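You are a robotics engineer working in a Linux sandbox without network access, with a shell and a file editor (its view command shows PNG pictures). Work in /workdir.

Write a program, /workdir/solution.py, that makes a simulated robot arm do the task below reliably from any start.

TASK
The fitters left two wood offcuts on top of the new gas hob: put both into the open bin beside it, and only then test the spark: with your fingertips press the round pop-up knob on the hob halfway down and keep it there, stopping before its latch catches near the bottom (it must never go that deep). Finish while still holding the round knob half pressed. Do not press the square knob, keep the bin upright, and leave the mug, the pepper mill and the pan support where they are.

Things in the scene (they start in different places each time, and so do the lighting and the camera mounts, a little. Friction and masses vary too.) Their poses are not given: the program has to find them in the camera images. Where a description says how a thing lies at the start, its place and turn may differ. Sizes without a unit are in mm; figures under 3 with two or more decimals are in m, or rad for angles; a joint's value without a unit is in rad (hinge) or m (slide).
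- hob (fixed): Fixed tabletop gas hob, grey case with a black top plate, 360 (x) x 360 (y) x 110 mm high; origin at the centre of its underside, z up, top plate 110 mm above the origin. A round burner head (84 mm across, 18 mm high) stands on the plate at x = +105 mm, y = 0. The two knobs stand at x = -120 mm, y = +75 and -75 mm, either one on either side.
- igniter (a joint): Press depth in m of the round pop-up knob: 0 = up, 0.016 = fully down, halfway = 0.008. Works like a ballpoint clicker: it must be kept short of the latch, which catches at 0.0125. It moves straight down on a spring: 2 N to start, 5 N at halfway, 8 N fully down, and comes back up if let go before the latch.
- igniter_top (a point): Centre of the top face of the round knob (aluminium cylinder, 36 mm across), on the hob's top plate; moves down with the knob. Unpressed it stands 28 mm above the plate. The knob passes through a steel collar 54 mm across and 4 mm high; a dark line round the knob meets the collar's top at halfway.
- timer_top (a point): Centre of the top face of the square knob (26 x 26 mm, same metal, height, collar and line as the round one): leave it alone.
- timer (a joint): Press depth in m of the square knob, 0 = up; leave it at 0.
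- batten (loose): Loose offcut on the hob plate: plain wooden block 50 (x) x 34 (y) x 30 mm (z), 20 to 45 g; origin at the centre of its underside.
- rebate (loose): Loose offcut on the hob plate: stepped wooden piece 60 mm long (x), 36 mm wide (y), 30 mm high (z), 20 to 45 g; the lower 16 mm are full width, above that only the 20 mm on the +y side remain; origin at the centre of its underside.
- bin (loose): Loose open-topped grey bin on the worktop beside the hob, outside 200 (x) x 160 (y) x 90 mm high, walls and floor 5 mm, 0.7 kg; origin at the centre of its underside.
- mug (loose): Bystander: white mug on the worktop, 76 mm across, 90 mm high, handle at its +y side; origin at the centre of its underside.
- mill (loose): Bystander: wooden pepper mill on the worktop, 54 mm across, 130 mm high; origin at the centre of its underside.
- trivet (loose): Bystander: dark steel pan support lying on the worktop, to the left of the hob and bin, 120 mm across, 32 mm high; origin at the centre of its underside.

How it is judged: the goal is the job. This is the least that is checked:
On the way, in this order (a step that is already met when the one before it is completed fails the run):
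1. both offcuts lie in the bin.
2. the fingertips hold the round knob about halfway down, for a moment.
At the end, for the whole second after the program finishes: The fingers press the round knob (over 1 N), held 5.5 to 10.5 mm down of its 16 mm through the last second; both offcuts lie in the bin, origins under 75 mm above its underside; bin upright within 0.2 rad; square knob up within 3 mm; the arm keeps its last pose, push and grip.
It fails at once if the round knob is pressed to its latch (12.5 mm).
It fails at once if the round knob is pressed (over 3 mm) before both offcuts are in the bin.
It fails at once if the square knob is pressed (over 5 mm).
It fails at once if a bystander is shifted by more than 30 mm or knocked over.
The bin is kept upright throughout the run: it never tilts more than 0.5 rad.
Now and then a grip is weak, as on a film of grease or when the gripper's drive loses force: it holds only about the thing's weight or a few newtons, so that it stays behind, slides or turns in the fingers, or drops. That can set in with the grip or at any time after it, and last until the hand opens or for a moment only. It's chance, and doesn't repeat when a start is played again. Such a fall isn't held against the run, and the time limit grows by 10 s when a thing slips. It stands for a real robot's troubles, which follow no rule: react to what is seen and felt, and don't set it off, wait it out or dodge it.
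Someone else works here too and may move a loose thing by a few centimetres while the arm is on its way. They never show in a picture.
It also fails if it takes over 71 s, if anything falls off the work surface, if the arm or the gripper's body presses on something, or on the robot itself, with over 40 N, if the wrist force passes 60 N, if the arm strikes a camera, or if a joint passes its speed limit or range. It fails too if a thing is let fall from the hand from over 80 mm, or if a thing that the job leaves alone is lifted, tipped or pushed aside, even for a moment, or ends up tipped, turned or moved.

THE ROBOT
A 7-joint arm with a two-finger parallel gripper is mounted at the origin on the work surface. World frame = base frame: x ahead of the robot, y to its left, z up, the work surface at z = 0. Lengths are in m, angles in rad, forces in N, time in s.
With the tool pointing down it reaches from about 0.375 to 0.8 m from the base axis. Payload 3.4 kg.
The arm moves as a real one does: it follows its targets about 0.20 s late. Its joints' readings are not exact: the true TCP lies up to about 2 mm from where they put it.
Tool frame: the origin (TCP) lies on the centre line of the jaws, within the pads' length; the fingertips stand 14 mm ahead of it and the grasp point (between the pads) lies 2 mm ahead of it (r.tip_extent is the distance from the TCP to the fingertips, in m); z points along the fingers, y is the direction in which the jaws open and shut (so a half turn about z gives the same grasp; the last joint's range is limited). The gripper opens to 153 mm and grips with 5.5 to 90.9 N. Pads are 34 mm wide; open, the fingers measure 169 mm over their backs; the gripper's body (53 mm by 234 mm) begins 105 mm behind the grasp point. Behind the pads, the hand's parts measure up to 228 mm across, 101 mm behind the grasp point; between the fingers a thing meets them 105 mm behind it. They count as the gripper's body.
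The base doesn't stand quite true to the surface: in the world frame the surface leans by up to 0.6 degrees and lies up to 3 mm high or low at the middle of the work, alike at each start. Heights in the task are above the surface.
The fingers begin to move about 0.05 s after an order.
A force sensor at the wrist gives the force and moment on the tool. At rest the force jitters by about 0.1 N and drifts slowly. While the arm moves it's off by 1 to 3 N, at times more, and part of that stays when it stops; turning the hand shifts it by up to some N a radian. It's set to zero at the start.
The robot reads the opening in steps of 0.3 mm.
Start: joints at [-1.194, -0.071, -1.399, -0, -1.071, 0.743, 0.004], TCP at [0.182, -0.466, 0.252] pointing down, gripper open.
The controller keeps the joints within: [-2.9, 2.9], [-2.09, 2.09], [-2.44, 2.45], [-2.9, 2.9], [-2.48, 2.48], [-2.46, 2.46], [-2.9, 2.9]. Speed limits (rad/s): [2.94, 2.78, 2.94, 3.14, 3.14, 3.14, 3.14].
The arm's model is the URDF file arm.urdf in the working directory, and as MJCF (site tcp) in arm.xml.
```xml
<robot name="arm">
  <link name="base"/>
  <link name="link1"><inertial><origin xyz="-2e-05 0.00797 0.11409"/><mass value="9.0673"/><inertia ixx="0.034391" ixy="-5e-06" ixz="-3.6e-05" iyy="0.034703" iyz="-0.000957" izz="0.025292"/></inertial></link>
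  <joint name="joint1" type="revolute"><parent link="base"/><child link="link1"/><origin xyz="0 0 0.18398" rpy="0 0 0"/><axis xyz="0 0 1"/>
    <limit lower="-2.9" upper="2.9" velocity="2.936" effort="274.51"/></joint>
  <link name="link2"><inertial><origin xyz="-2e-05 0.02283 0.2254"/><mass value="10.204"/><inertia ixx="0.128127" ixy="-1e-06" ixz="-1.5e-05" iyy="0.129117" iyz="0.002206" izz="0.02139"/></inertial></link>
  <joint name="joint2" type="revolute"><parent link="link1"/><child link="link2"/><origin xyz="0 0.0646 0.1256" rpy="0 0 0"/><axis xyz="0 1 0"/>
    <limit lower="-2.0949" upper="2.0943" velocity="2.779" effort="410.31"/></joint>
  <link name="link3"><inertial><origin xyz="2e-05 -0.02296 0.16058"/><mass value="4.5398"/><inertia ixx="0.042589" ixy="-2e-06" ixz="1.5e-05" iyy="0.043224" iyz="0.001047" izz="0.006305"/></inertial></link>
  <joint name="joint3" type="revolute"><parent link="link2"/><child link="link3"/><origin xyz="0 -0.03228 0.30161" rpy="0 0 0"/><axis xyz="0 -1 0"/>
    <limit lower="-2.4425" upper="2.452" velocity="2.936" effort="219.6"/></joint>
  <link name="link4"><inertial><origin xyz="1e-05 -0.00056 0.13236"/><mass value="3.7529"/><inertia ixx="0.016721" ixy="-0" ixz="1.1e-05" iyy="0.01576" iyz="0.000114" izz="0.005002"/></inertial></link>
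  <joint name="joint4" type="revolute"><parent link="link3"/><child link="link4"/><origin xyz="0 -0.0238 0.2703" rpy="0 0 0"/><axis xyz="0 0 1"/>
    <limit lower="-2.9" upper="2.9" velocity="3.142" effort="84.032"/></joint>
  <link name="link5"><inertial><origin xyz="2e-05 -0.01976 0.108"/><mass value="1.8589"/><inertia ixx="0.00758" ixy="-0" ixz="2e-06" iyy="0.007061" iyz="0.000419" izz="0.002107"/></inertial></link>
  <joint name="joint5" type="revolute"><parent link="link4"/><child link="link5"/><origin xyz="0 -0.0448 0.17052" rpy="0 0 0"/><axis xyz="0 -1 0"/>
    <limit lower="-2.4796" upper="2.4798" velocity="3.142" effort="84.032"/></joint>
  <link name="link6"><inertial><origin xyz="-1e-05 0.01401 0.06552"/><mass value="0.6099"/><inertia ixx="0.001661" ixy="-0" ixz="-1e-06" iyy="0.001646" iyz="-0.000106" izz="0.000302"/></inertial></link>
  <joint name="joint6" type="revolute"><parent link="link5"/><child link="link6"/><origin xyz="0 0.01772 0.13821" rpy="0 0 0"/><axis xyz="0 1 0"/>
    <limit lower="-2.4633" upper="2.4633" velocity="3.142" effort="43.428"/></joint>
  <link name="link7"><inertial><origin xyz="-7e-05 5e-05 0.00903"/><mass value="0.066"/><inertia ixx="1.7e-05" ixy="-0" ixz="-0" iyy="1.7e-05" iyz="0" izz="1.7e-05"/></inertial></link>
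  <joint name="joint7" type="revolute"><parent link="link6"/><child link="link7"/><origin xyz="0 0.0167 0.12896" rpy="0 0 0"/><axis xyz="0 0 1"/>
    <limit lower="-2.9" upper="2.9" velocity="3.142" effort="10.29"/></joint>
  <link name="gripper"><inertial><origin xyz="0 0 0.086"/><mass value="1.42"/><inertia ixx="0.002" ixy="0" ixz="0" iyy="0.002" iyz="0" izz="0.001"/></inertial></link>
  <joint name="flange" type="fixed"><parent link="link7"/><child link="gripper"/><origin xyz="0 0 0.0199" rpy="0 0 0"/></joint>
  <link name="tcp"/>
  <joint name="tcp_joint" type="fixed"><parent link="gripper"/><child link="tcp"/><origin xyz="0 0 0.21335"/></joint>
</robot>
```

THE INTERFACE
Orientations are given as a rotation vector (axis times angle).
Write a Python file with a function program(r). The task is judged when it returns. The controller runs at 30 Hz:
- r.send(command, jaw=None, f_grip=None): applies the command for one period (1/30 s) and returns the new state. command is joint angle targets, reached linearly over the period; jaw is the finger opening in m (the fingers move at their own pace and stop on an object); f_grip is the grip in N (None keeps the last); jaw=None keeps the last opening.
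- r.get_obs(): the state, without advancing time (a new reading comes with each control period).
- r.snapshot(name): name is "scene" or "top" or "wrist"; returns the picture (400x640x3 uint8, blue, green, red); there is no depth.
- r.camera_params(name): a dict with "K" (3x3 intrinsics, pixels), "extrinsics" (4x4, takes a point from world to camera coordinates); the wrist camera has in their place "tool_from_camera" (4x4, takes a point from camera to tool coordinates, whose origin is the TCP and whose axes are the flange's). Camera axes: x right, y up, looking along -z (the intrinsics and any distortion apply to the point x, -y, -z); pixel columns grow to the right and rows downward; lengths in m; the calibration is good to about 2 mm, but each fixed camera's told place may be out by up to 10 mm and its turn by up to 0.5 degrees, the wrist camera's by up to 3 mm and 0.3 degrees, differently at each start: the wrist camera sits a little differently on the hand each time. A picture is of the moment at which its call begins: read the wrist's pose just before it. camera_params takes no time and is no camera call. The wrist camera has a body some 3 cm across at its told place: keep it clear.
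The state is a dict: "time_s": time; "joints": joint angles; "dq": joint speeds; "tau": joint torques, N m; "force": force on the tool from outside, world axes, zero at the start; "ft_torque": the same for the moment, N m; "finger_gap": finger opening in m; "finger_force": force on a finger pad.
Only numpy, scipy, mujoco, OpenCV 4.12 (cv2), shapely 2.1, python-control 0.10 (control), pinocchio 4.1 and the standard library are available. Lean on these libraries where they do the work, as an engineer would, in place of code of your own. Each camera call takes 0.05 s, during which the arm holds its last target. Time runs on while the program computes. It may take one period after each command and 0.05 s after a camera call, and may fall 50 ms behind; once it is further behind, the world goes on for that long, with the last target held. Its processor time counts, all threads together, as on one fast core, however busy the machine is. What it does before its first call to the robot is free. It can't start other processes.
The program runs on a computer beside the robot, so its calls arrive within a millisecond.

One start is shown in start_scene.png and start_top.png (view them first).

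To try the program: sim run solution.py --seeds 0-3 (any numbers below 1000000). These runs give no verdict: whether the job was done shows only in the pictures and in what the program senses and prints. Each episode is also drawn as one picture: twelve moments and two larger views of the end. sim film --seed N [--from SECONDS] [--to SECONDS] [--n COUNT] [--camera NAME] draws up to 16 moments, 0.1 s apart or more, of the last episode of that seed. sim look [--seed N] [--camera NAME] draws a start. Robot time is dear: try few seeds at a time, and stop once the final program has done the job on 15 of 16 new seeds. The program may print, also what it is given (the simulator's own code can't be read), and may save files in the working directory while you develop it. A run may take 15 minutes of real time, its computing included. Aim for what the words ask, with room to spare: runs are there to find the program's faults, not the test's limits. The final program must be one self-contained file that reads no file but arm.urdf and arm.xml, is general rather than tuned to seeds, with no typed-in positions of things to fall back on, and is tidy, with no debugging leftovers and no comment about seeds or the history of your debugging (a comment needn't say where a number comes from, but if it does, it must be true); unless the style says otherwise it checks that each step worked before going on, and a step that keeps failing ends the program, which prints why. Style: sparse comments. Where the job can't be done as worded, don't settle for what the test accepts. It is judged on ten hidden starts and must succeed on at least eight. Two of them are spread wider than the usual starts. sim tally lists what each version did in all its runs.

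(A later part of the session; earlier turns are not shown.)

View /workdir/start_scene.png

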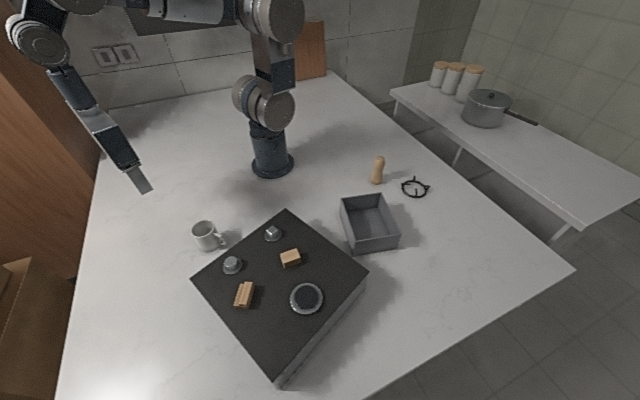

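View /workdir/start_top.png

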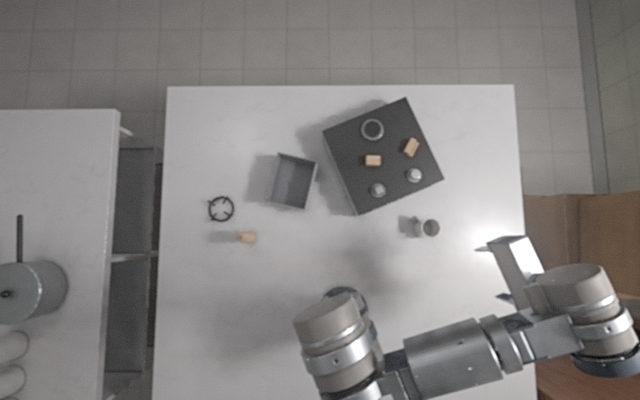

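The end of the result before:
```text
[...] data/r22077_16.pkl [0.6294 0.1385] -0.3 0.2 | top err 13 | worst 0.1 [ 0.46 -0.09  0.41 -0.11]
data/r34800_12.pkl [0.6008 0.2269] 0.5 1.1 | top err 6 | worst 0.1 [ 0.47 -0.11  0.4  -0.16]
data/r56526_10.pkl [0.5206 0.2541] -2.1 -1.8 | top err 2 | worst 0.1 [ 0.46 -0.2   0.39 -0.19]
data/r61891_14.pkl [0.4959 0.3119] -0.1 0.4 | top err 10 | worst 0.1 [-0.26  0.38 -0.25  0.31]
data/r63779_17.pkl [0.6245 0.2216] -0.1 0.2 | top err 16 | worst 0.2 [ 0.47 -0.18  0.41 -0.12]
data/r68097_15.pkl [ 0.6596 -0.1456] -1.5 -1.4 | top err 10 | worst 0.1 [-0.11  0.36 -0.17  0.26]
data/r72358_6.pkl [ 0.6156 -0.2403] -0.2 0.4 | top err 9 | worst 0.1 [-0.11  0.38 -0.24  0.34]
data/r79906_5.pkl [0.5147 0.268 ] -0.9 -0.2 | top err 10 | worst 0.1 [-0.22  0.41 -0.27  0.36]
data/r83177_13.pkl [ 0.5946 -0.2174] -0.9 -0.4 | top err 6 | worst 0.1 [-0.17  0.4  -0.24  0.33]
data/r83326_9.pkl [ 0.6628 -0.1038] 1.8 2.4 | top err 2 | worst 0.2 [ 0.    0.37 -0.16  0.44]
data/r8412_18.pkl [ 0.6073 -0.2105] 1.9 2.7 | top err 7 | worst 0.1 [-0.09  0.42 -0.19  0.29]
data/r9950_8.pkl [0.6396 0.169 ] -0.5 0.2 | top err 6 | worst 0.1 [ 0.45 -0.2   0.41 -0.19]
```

```bash
cd /workdir; sim run solution.py --seeds 100-107
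```

```text
seed 100: ran (37.23 s, 0.56 s of it while the program computed)
  peaks (forces smoothed over 0.04 s; joint_speed as a share of its limit): {'wrist_N': 4.97, 'joint_speed': 0.38}
  printed:
      2.4 s  hob at [ 0.636 -0.212], bin at [0.621 0.201]
      6.3 s  gripped the batten (hob) over 33.9 mm
     15.3 s  offcuts seen in the bin: 1
     19.6 s  gripped the rebate (hob) over 59.9 mm
     28.9 s  offcuts seen in the bin: 2
     30.4 s  the round knob is the left one
     35.9 s  knob met +2.3 mm from where it was seen, pressed 7.9 mm with 4.7 N
     35.9 s  done: holding the round knob half pressed
seed 101: ran (36.48 s, 0.51 s of it while the program computed)
  peaks (forces smoothed over 0.04 s; joint_speed as a share of its limit): {'wrist_N': 4.98, 'joint_speed': 0.54}
  printed:
      2.5 s  hob at [0.619 0.133], bin at [ 0.52  -0.151]
      6.5 s  gripped the batten (hob) over 49.9 mm
     15.3 s  offcuts seen in the bin: 1
     19.4 s  gripped the rebate (hob) over 59.9 mm
     28.5 s  offcuts seen in the bin: 2
     29.9 s  the round knob is the right one
     35.2 s  knob met +3.2 mm from where it was seen, pressed 7.9 mm with 4.7 N
     35.2 s  done: holding the round knob half pressed
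seed 102: ran (53.15 s, 1.1 s of it while the program computed)
  peaks (forces smoothed over 0.04 s; joint_speed as a share of its limit): {'wrist_N': 4.94, 'joint_speed': 0.55}; upsets: ['bin was moved 26 mm at 5.1 s']
  printed:
      2.5 s  hob at [ 0.583 -0.088], bin at [0.637 0.224]
      7.1 s  gripped the batten (hob) over 49.9 mm
      9.1 s  the bin is 38 mm from where it was seen
     16.5 s  offcuts seen in the bin: 1
     20.7 s  gripped the rebate (hob) over 59.9 mm
     21.3 s  the rebate slipped out of the fingers
     28.5 s  gripped the rebate (hob) over 59.9 mm
     29.1 s  the rebate slipped out of the fingers
     35.8 s  gripped the rebate (hob) over 59.9 mm
     45.5 s  offcuts seen in the bin: 2
     47.0 s  the round knob is the right one
     51.9 s  knob met +5.9 mm from where it was seen, pressed 7.9 mm with 4.7 N
     51.9 s  done: holding the round knob half pressed
seed 103: ran (38.85 s, 0.67 s of it while the program computed)
  peaks (forces smoothed over 0.04 s; joint_speed as a share of its limit): {'wrist_N': 5.07, 'joint_speed': 0.59}; upsets: ['bin was moved 18 mm at 8.5 s']
  printed:
      2.7 s  hob at [0.519 0.281], bin at [ 0.601 -0.222]
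      6.8 s  gripped the rebate (hob) over 59.9 mm
      9.3 s  the bin is 41 mm from where it was seen
     16.6 s  offcuts seen in the bin: 1
     21.3 s  gripped the batten (hob) over 33.9 mm
     30.6 s  offcuts seen in the bin: 2
     32.3 s  the round knob is the left one
     37.5 s  knob met +3.3 mm from where it was seen, pressed 7.9 mm with 4.8 N
     37.5 s  done: holding the round knob half pressed
seed 104: ran (37.6 s, 1.23 s of it while the program computed)
  peaks (forces smoothed over 0.04 s; joint_speed as a share of its limit): {'wrist_N': 4.93, 'joint_speed': 0.45}
  printed:
      2.4 s  hob at [ 0.589 -0.216], bin at [0.596 0.203]
      7.0 s  gripped the batten (hob) over 33.9 mm
     15.7 s  offcuts seen in the bin: 1
     19.9 s  gripped the rebate (hob) over 59.9 mm
     29.2 s  offcuts seen in the bin: 2
     30.8 s  the round knob is the left one
     36.3 s  knob met +2.3 mm from where it was seen, pressed 7.9 mm with 4.4 N
     36.3 s  done: holding the round knob half pressed
seed 105: ran (37.17 s, 0.97 s of it while the program computed)
  peaks (forces smoothed over 0.04 s; joint_speed as a share of its limit): {'wrist_N': 4.85, 'joint_speed': 0.53}; upsets: ['bin was moved 29 mm at 8.2 s']
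  printed:
      2.3 s  hob at [ 0.547 -0.251], bin at [0.633 0.205]
      6.6 s  gripped the rebate (hob) over 59.9 mm
     15.3 s  offcuts seen in the bin: 1
     19.6 s  gripped the batten (hob) over 49.9 mm
     28.8 s  offcuts seen in the bin: 2
     30.5 s  the round knob is the right one
     35.9 s  knob met +2.9 mm from where it was seen, pressed 7.9 mm with 4.9 N
     35.9 s  done: holding the round knob half pressed
seed 106: ran (37.73 s, 1.2 s of it while the program computed)
  peaks (forces smoothed over 0.04 s; joint_speed as a share of its limit): {'wrist_N': 4.99, 'joint_speed': 0.57}
  printed:
      2.6 s  hob at [0.576 0.165], bin at [ 0.625 -0.237]
      7.2 s  gripped the batten (hob) over 33.9 mm
     15.9 s  offcuts seen in the bin: 1
     20.0 s  gripped the rebate (hob) over 59.9 mm
     29.3 s  offcuts seen in the bin: 2
     30.9 s  the round knob is the right one
     36.4 s  knob met +1.9 mm from where it was seen, pressed 7.9 mm with 4.5 N
     36.4 s  done: holding the round knob half pressed
seed 107: ran (37.33 s, 0.83 s of it while the program computed)
  peaks (forces smoothed over 0.04 s; joint_speed as a share of its limit): {'wrist_N': 4.98, 'joint_speed': 0.4}
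  printed:
      2.5 s  hob at [ 0.583 -0.206], bin at [0.517 0.201]
      6.7 s  gripped the rebate (hob) over 59.9 mm
     15.4 s  offcuts seen in the bin: 1
     19.9 s  gripped the batten (hob) over 49.9 mm
     29.2 s  offcuts seen in the bin: 2
     30.8 s  the round knob is the left one
     36.0 s  knob met +3.5 mm from where it was seen, pressed 7.9 mm with 4.3 N
     36.0 s  done: holding the round knob half pressed
seed 100 drawn, picture: /workdir/pics/film_29_100.png
seed 101 drawn, picture: /workdir/pics/film_29_101.png
seed 102 drawn, picture: /workdir/pics/film_29_102.png
seed 103 drawn, picture: /workdir/pics/film_29_103.png
seed 104 drawn, picture: /workdir/pics/film_29_104.png
seed 105 drawn, picture: /workdir/pics/film_29_105.png
seed 106 drawn, picture: /workdir/pics/film_29_106.png
seed 107 drawn, picture: /workdir/pics/film_29_107.png
8 run
```

```bash
cd /workdir; sim run solution.py --seeds 108-115 | grep -v drawn; python3 - <<'E'
import cv2,glob,numpy as np
for k,rg in enumerate((range(100,108),range(108,116))):
    im=[cv2.resize(cv2.imread(glob.glob(f'pics/film_*_{s}.png')[0])[675:],None,fx=.8,fy=.8,interpolation=cv2.INTER_AREA) for s in rg]
    cv2.imwrite(f'm{k}.png',np.vstack([np.hstack(im[i:i+2]) for i in range(0,8,2)]))
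E
```

View /workdir/m0.png

View /workdir/m1.png

```text
seed 108: ran (38.38 s, 0.89 s of it while the program computed)
  peaks (forces smoothed over 0.04 s; joint_speed as a share of its limit): {'wrist_N': 5.11, 'joint_speed': 0.52}; upsets: ['bin was moved 27 mm at 8.2 s']
  printed:
      2.2 s  hob at [ 0.583 -0.281], bin at [0.614 0.115]
      6.6 s  gripped the rebate (hob) over 60.2 mm
      9.1 s  the bin is 29 mm from where it was seen
     16.4 s  offcuts seen in the bin: 1
     20.9 s  gripped the batten (hob) over 49.9 mm
     30.2 s  offcuts seen in the bin: 2
     31.9 s  the round knob is the left one
     37.1 s  knob met +4.1 mm from where it was seen, pressed 7.9 mm with 4.7 N
     37.1 s  done: holding the round knob half pressed
seed 109: ran (43.65 s, 0.93 s of it while the program computed)
  peaks (forces smoothed over 0.04 s; joint_speed as a share of its limit): {'wrist_N': 5.0, 'joint_speed': 0.59}
  printed:
      2.8 s  hob at [0.575 0.257], bin at [ 0.651 -0.104]
      7.0 s  gripped the batten (hob) over 49.9 mm
      7.7 s  the batten slipped out of the fingers
     13.0 s  gripped the batten (hob) over 49.9 mm
     21.8 s  offcuts seen in the bin: 1
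     26.1 s  gripped the rebate (hob) over 59.9 mm
     35.4 s  offcuts seen in the bin: 2
     36.9 s  the round knob is the left one
     42.4 s  knob met +2.9 mm from where it was seen, pressed 7.9 mm with 5.1 N
     42.4 s  done: holding the round knob half pressed
seed 110: ran (38.03 s, 0.79 s of it while the program computed)
  peaks (forces smoothed over 0.04 s; joint_speed as a share of its limit): {'wrist_N': 4.97, 'joint_speed': 0.56}
  printed:
      2.7 s  hob at [0.601 0.124], bin at [ 0.642 -0.271]
      6.6 s  gripped the rebate (hob) over 59.9 mm
     15.6 s  offcuts seen in the bin: 1
     20.1 s  gripped the batten (hob) over 50.3 mm
     29.4 s  offcuts seen in the bin: 2
     31.1 s  the round knob is the left one
     36.7 s  knob met +1.3 mm from where it was seen, pressed 7.9 mm with 4.8 N
     36.7 s  done: holding the round knob half pressed
seed 111: ran (37.79 s, 0.99 s of it while the program computed)
  peaks (forces smoothed over 0.04 s; joint_speed as a share of its limit): {'wrist_N': 5.02, 'joint_speed': 0.53}
  printed:
      2.4 s  hob at [ 0.58  -0.195], bin at [0.537 0.212]
      6.7 s  gripped the rebate (hob) over 59.9 mm
     15.8 s  offcuts seen in the bin: 1
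     20.3 s  gripped the batten (hob) over 49.9 mm
     29.6 s  offcuts seen in the bin: 2
     31.2 s  the round knob is the right one
     36.5 s  knob met +3.1 mm from where it was seen, pressed 7.9 mm with 4.9 N
     36.5 s  done: holding the round knob half pressed
seed 112: ran (37.83 s, 0.9 s of it while the program computed)
  peaks (forces smoothed over 0.04 s; joint_speed as a share of its limit): {'wrist_N': 4.93, 'joint_speed': 0.41}
  printed:
      2.4 s  hob at [ 0.636 -0.233], bin at [0.575 0.235]
      6.7 s  gripped the rebate (hob) over 59.9 mm
     15.5 s  offcuts seen in the bin: 1
     20.0 s  gripped the batten (hob) over 49.9 mm
     29.4 s  offcuts seen in the bin: 2
     31.1 s  the round knob is the left one
     36.5 s  knob met +2.5 mm from where it was seen, pressed 7.9 mm with 4.4 N
     36.5 s  done: holding the round knob half pressed
seed 113: ran (36.8 s, 0.73 s of it while the program computed)
  peaks (forces smoothed over 0.04 s; joint_speed as a share of its limit): {'wrist_N': 4.94, 'joint_speed': 0.52}
  printed:
      2.4 s  hob at [ 0.635 -0.196], bin at [0.523 0.173]
      6.4 s  gripped the batten (hob) over 49.9 mm
     15.1 s  offcuts seen in the bin: 1
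     19.4 s  gripped the rebate (hob) over 59.9 mm
     28.6 s  offcuts seen in the bin: 2
     30.3 s  the round knob is the right one
     35.5 s  knob met +3.9 mm from where it was seen, pressed 7.9 mm with 4.6 N
     35.5 s  done: holding the round knob half pressed
seed 114: ran (36.82 s, 0.82 s of it while the program computed)
  peaks (forces smoothed over 0.04 s; joint_speed as a share of its limit): {'wrist_N': 4.99, 'joint_speed': 0.55}
  printed:
      2.4 s  hob at [0.565 0.103], bin at [ 0.569 -0.244]
      6.7 s  gripped the batten (hob) over 50.3 mm
     15.7 s  offcuts seen in the bin: 1
     19.9 s  gripped the rebate (hob) over 59.9 mm
     29.0 s  offcuts seen in the bin: 2
     30.5 s  the round knob is the right one
     35.5 s  knob met +5.2 mm from where it was seen, pressed 7.9 mm with 4.6 N
     35.5 s  done: holding the round knob half pressed
seed 115: ran (43.94 s, 0.86 s of it while the program computed)
  peaks (forces smoothed over 0.04 s; joint_speed as a share of its limit): {'wrist_N': 4.96, 'joint_speed': 0.56}
  printed:
      2.3 s  hob at [0.539 0.115], bin at [ 0.488 -0.282]
      6.6 s  gripped the batten (hob) over 50.3 mm
     15.5 s  offcuts seen in the bin: 1
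     21.0 s  gripped the rebate (hob) over 59.9 mm
     21.6 s  the batten slipped out of the fingers
     27.1 s  gripped the rebate (hob) over 59.9 mm
     36.4 s  offcuts seen in the bin: 2
     37.9 s  the round knob is the right one
     42.6 s  knob met +6.6 mm from where it was seen, pressed 7.9 mm with 4.8 N
     42.6 s  done: holding the round knob half pressed
8 run
```

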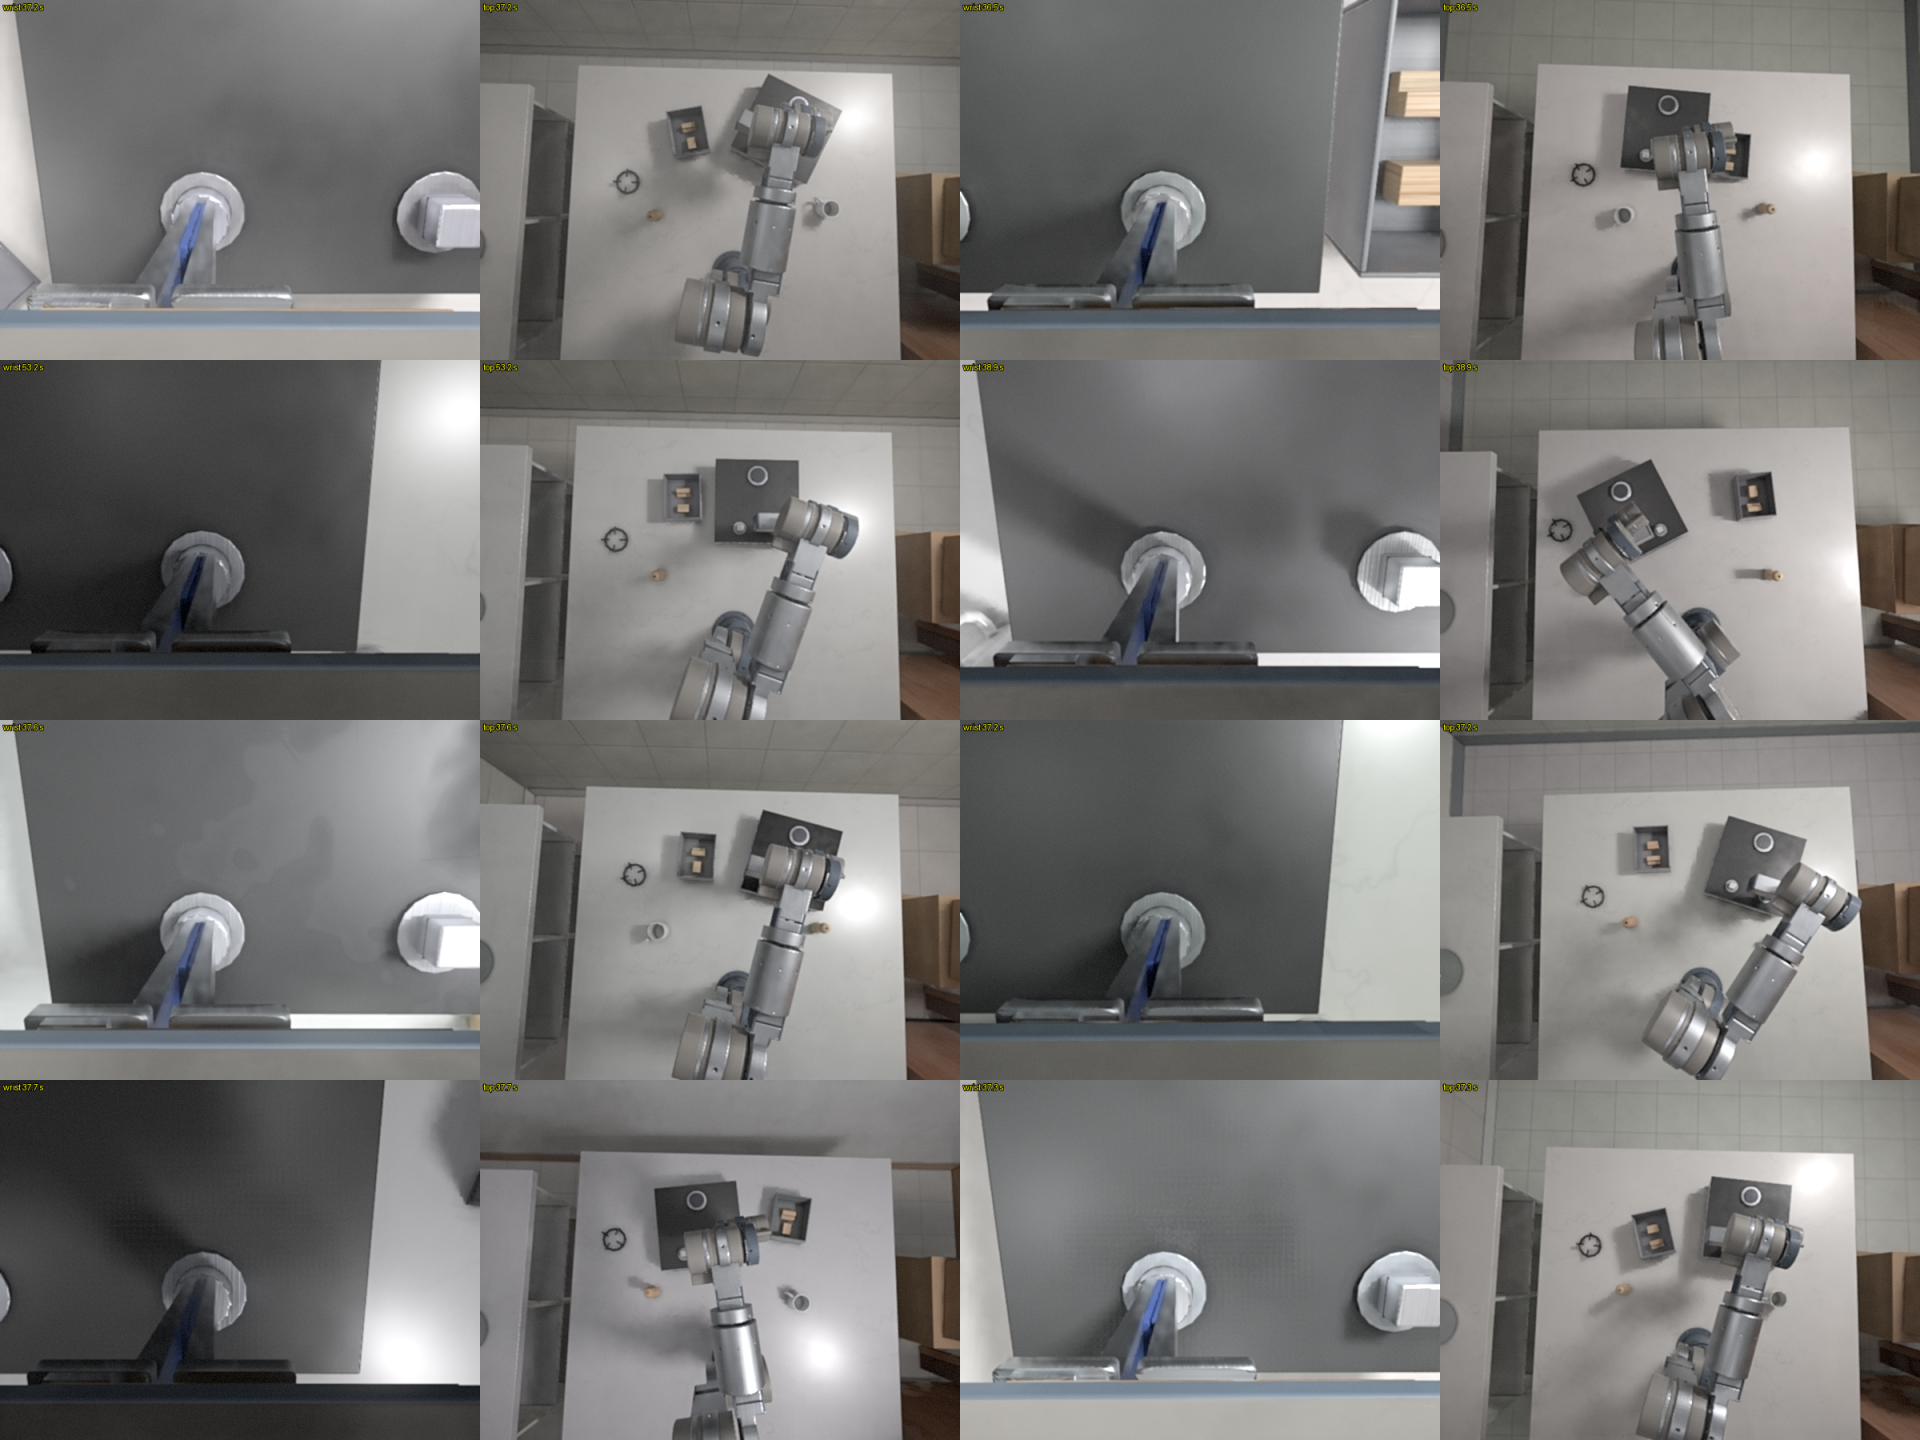

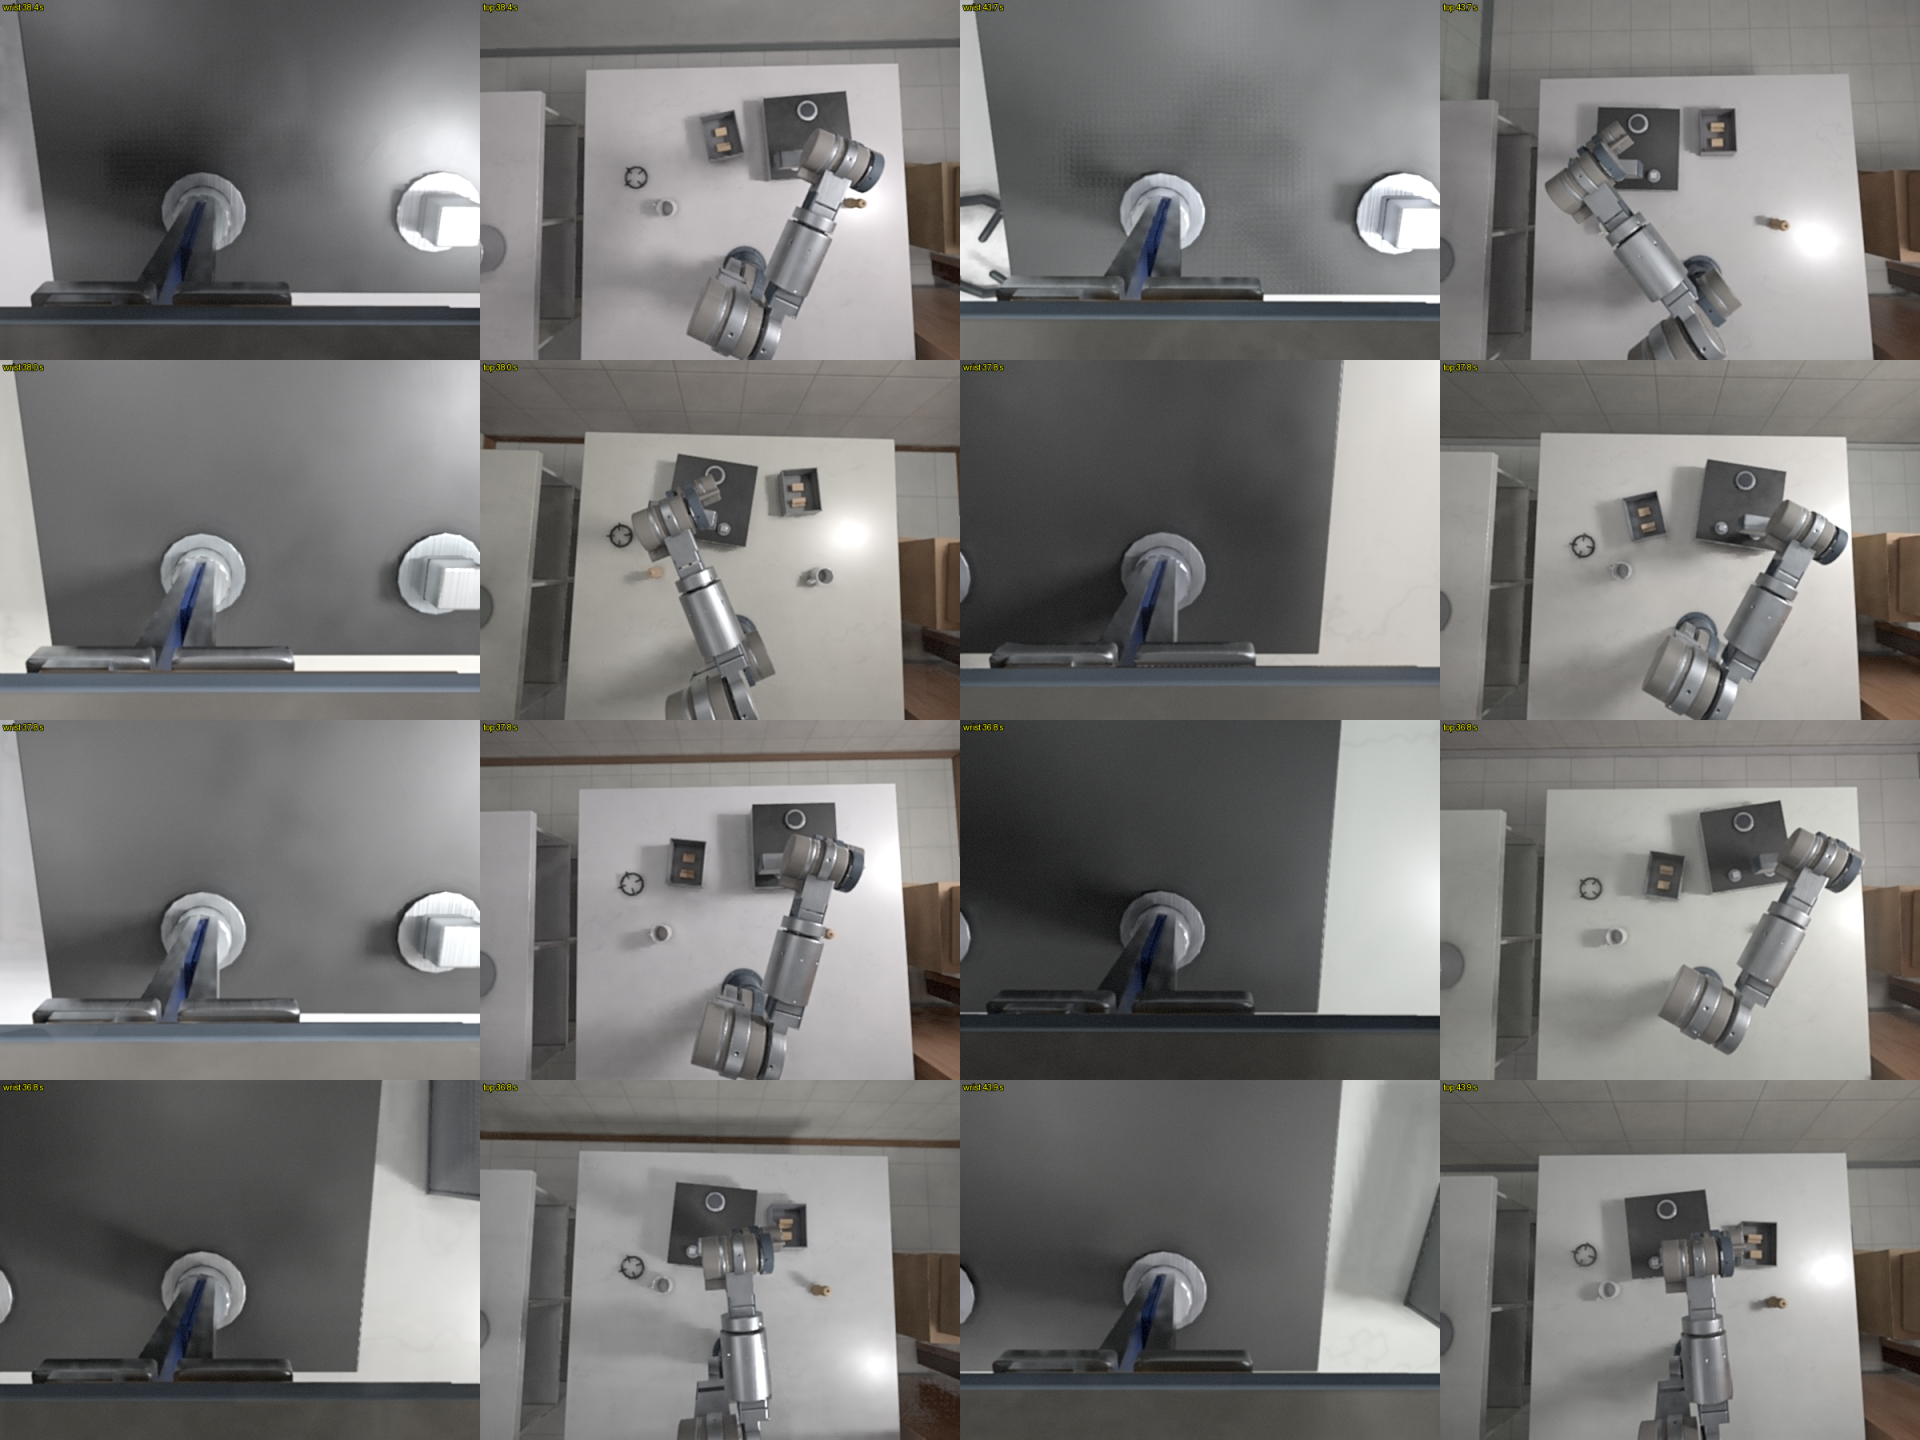

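```bash
cd /workdir; sim tally | cut -c1-220; grep -n "#" solution.py; grep -n "open(\|pickle\|imwrite" solution.py; rm -f dev.py probe.py core.py tail.py ed.py t.py t2.py t3.py t4.py bump.py inj.py rec.py show.py m*.png p_*.png; rm -rf data __pycache__; ls
```

```text
version 1, probe.py: 1 runs, on seeds 0; peak wrist force 0 N, highest fall 0 mm, largest shift of a thing to be left alone 0 mm
version 2, probe.py: 3 runs, on seeds 0,4,9; peak wrist force 2 N, highest fall 0 mm, largest shift of a thing to be left alone 0 mm
version 3, dev.py: 2 runs, on seeds 0-1; peak wrist force 3 N, highest fall 0 mm, largest shift of a thing to be left alone 0 mm
version 4, dev.py: 4 runs, on seeds 0-3; peak wrist force 5 N, highest fall 4 mm, largest shift of a thing to be left alone 0 mm
version 5, dev.py: 3 runs, on seeds 5-7; peak wrist force 5 N, highest fall 49 mm, largest shift of a thing to be left alone 0 mm
version 6, dev.py: 4 runs, on seeds 9-12; peak wrist force 5 N, highest fall 157 mm, largest shift of a thing to be left alone 0 mm
version 7, dev.py: 1 runs, on seeds 10; peak wrist force 48 N, highest fall 0 mm, largest shift of a thing to be left alone 0 mm
version 8, dev.py: 3 runs, on seeds 13-15; peak wrist force 5 N, highest fall 130 mm, largest shift of a thing to be left alone 0 mm
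version 9, solution.py as it stands: 16 runs, on seeds 100-115; peak wrist force 5 N, highest fall 5 mm, largest shift of a thing to be left alone 0 mm
20:TIP, BODY = 0.014, 0.099  # fingertips ahead of the TCP, hand's body behind it
40:# Geometry
150:# Vision
405:# Motion
418:        # The spare joint keeps bending in proportion to the elbow.
564:# The job
arm.urdf
arm.xml
pics
solution.py
start_scene.png
start_top.png
```

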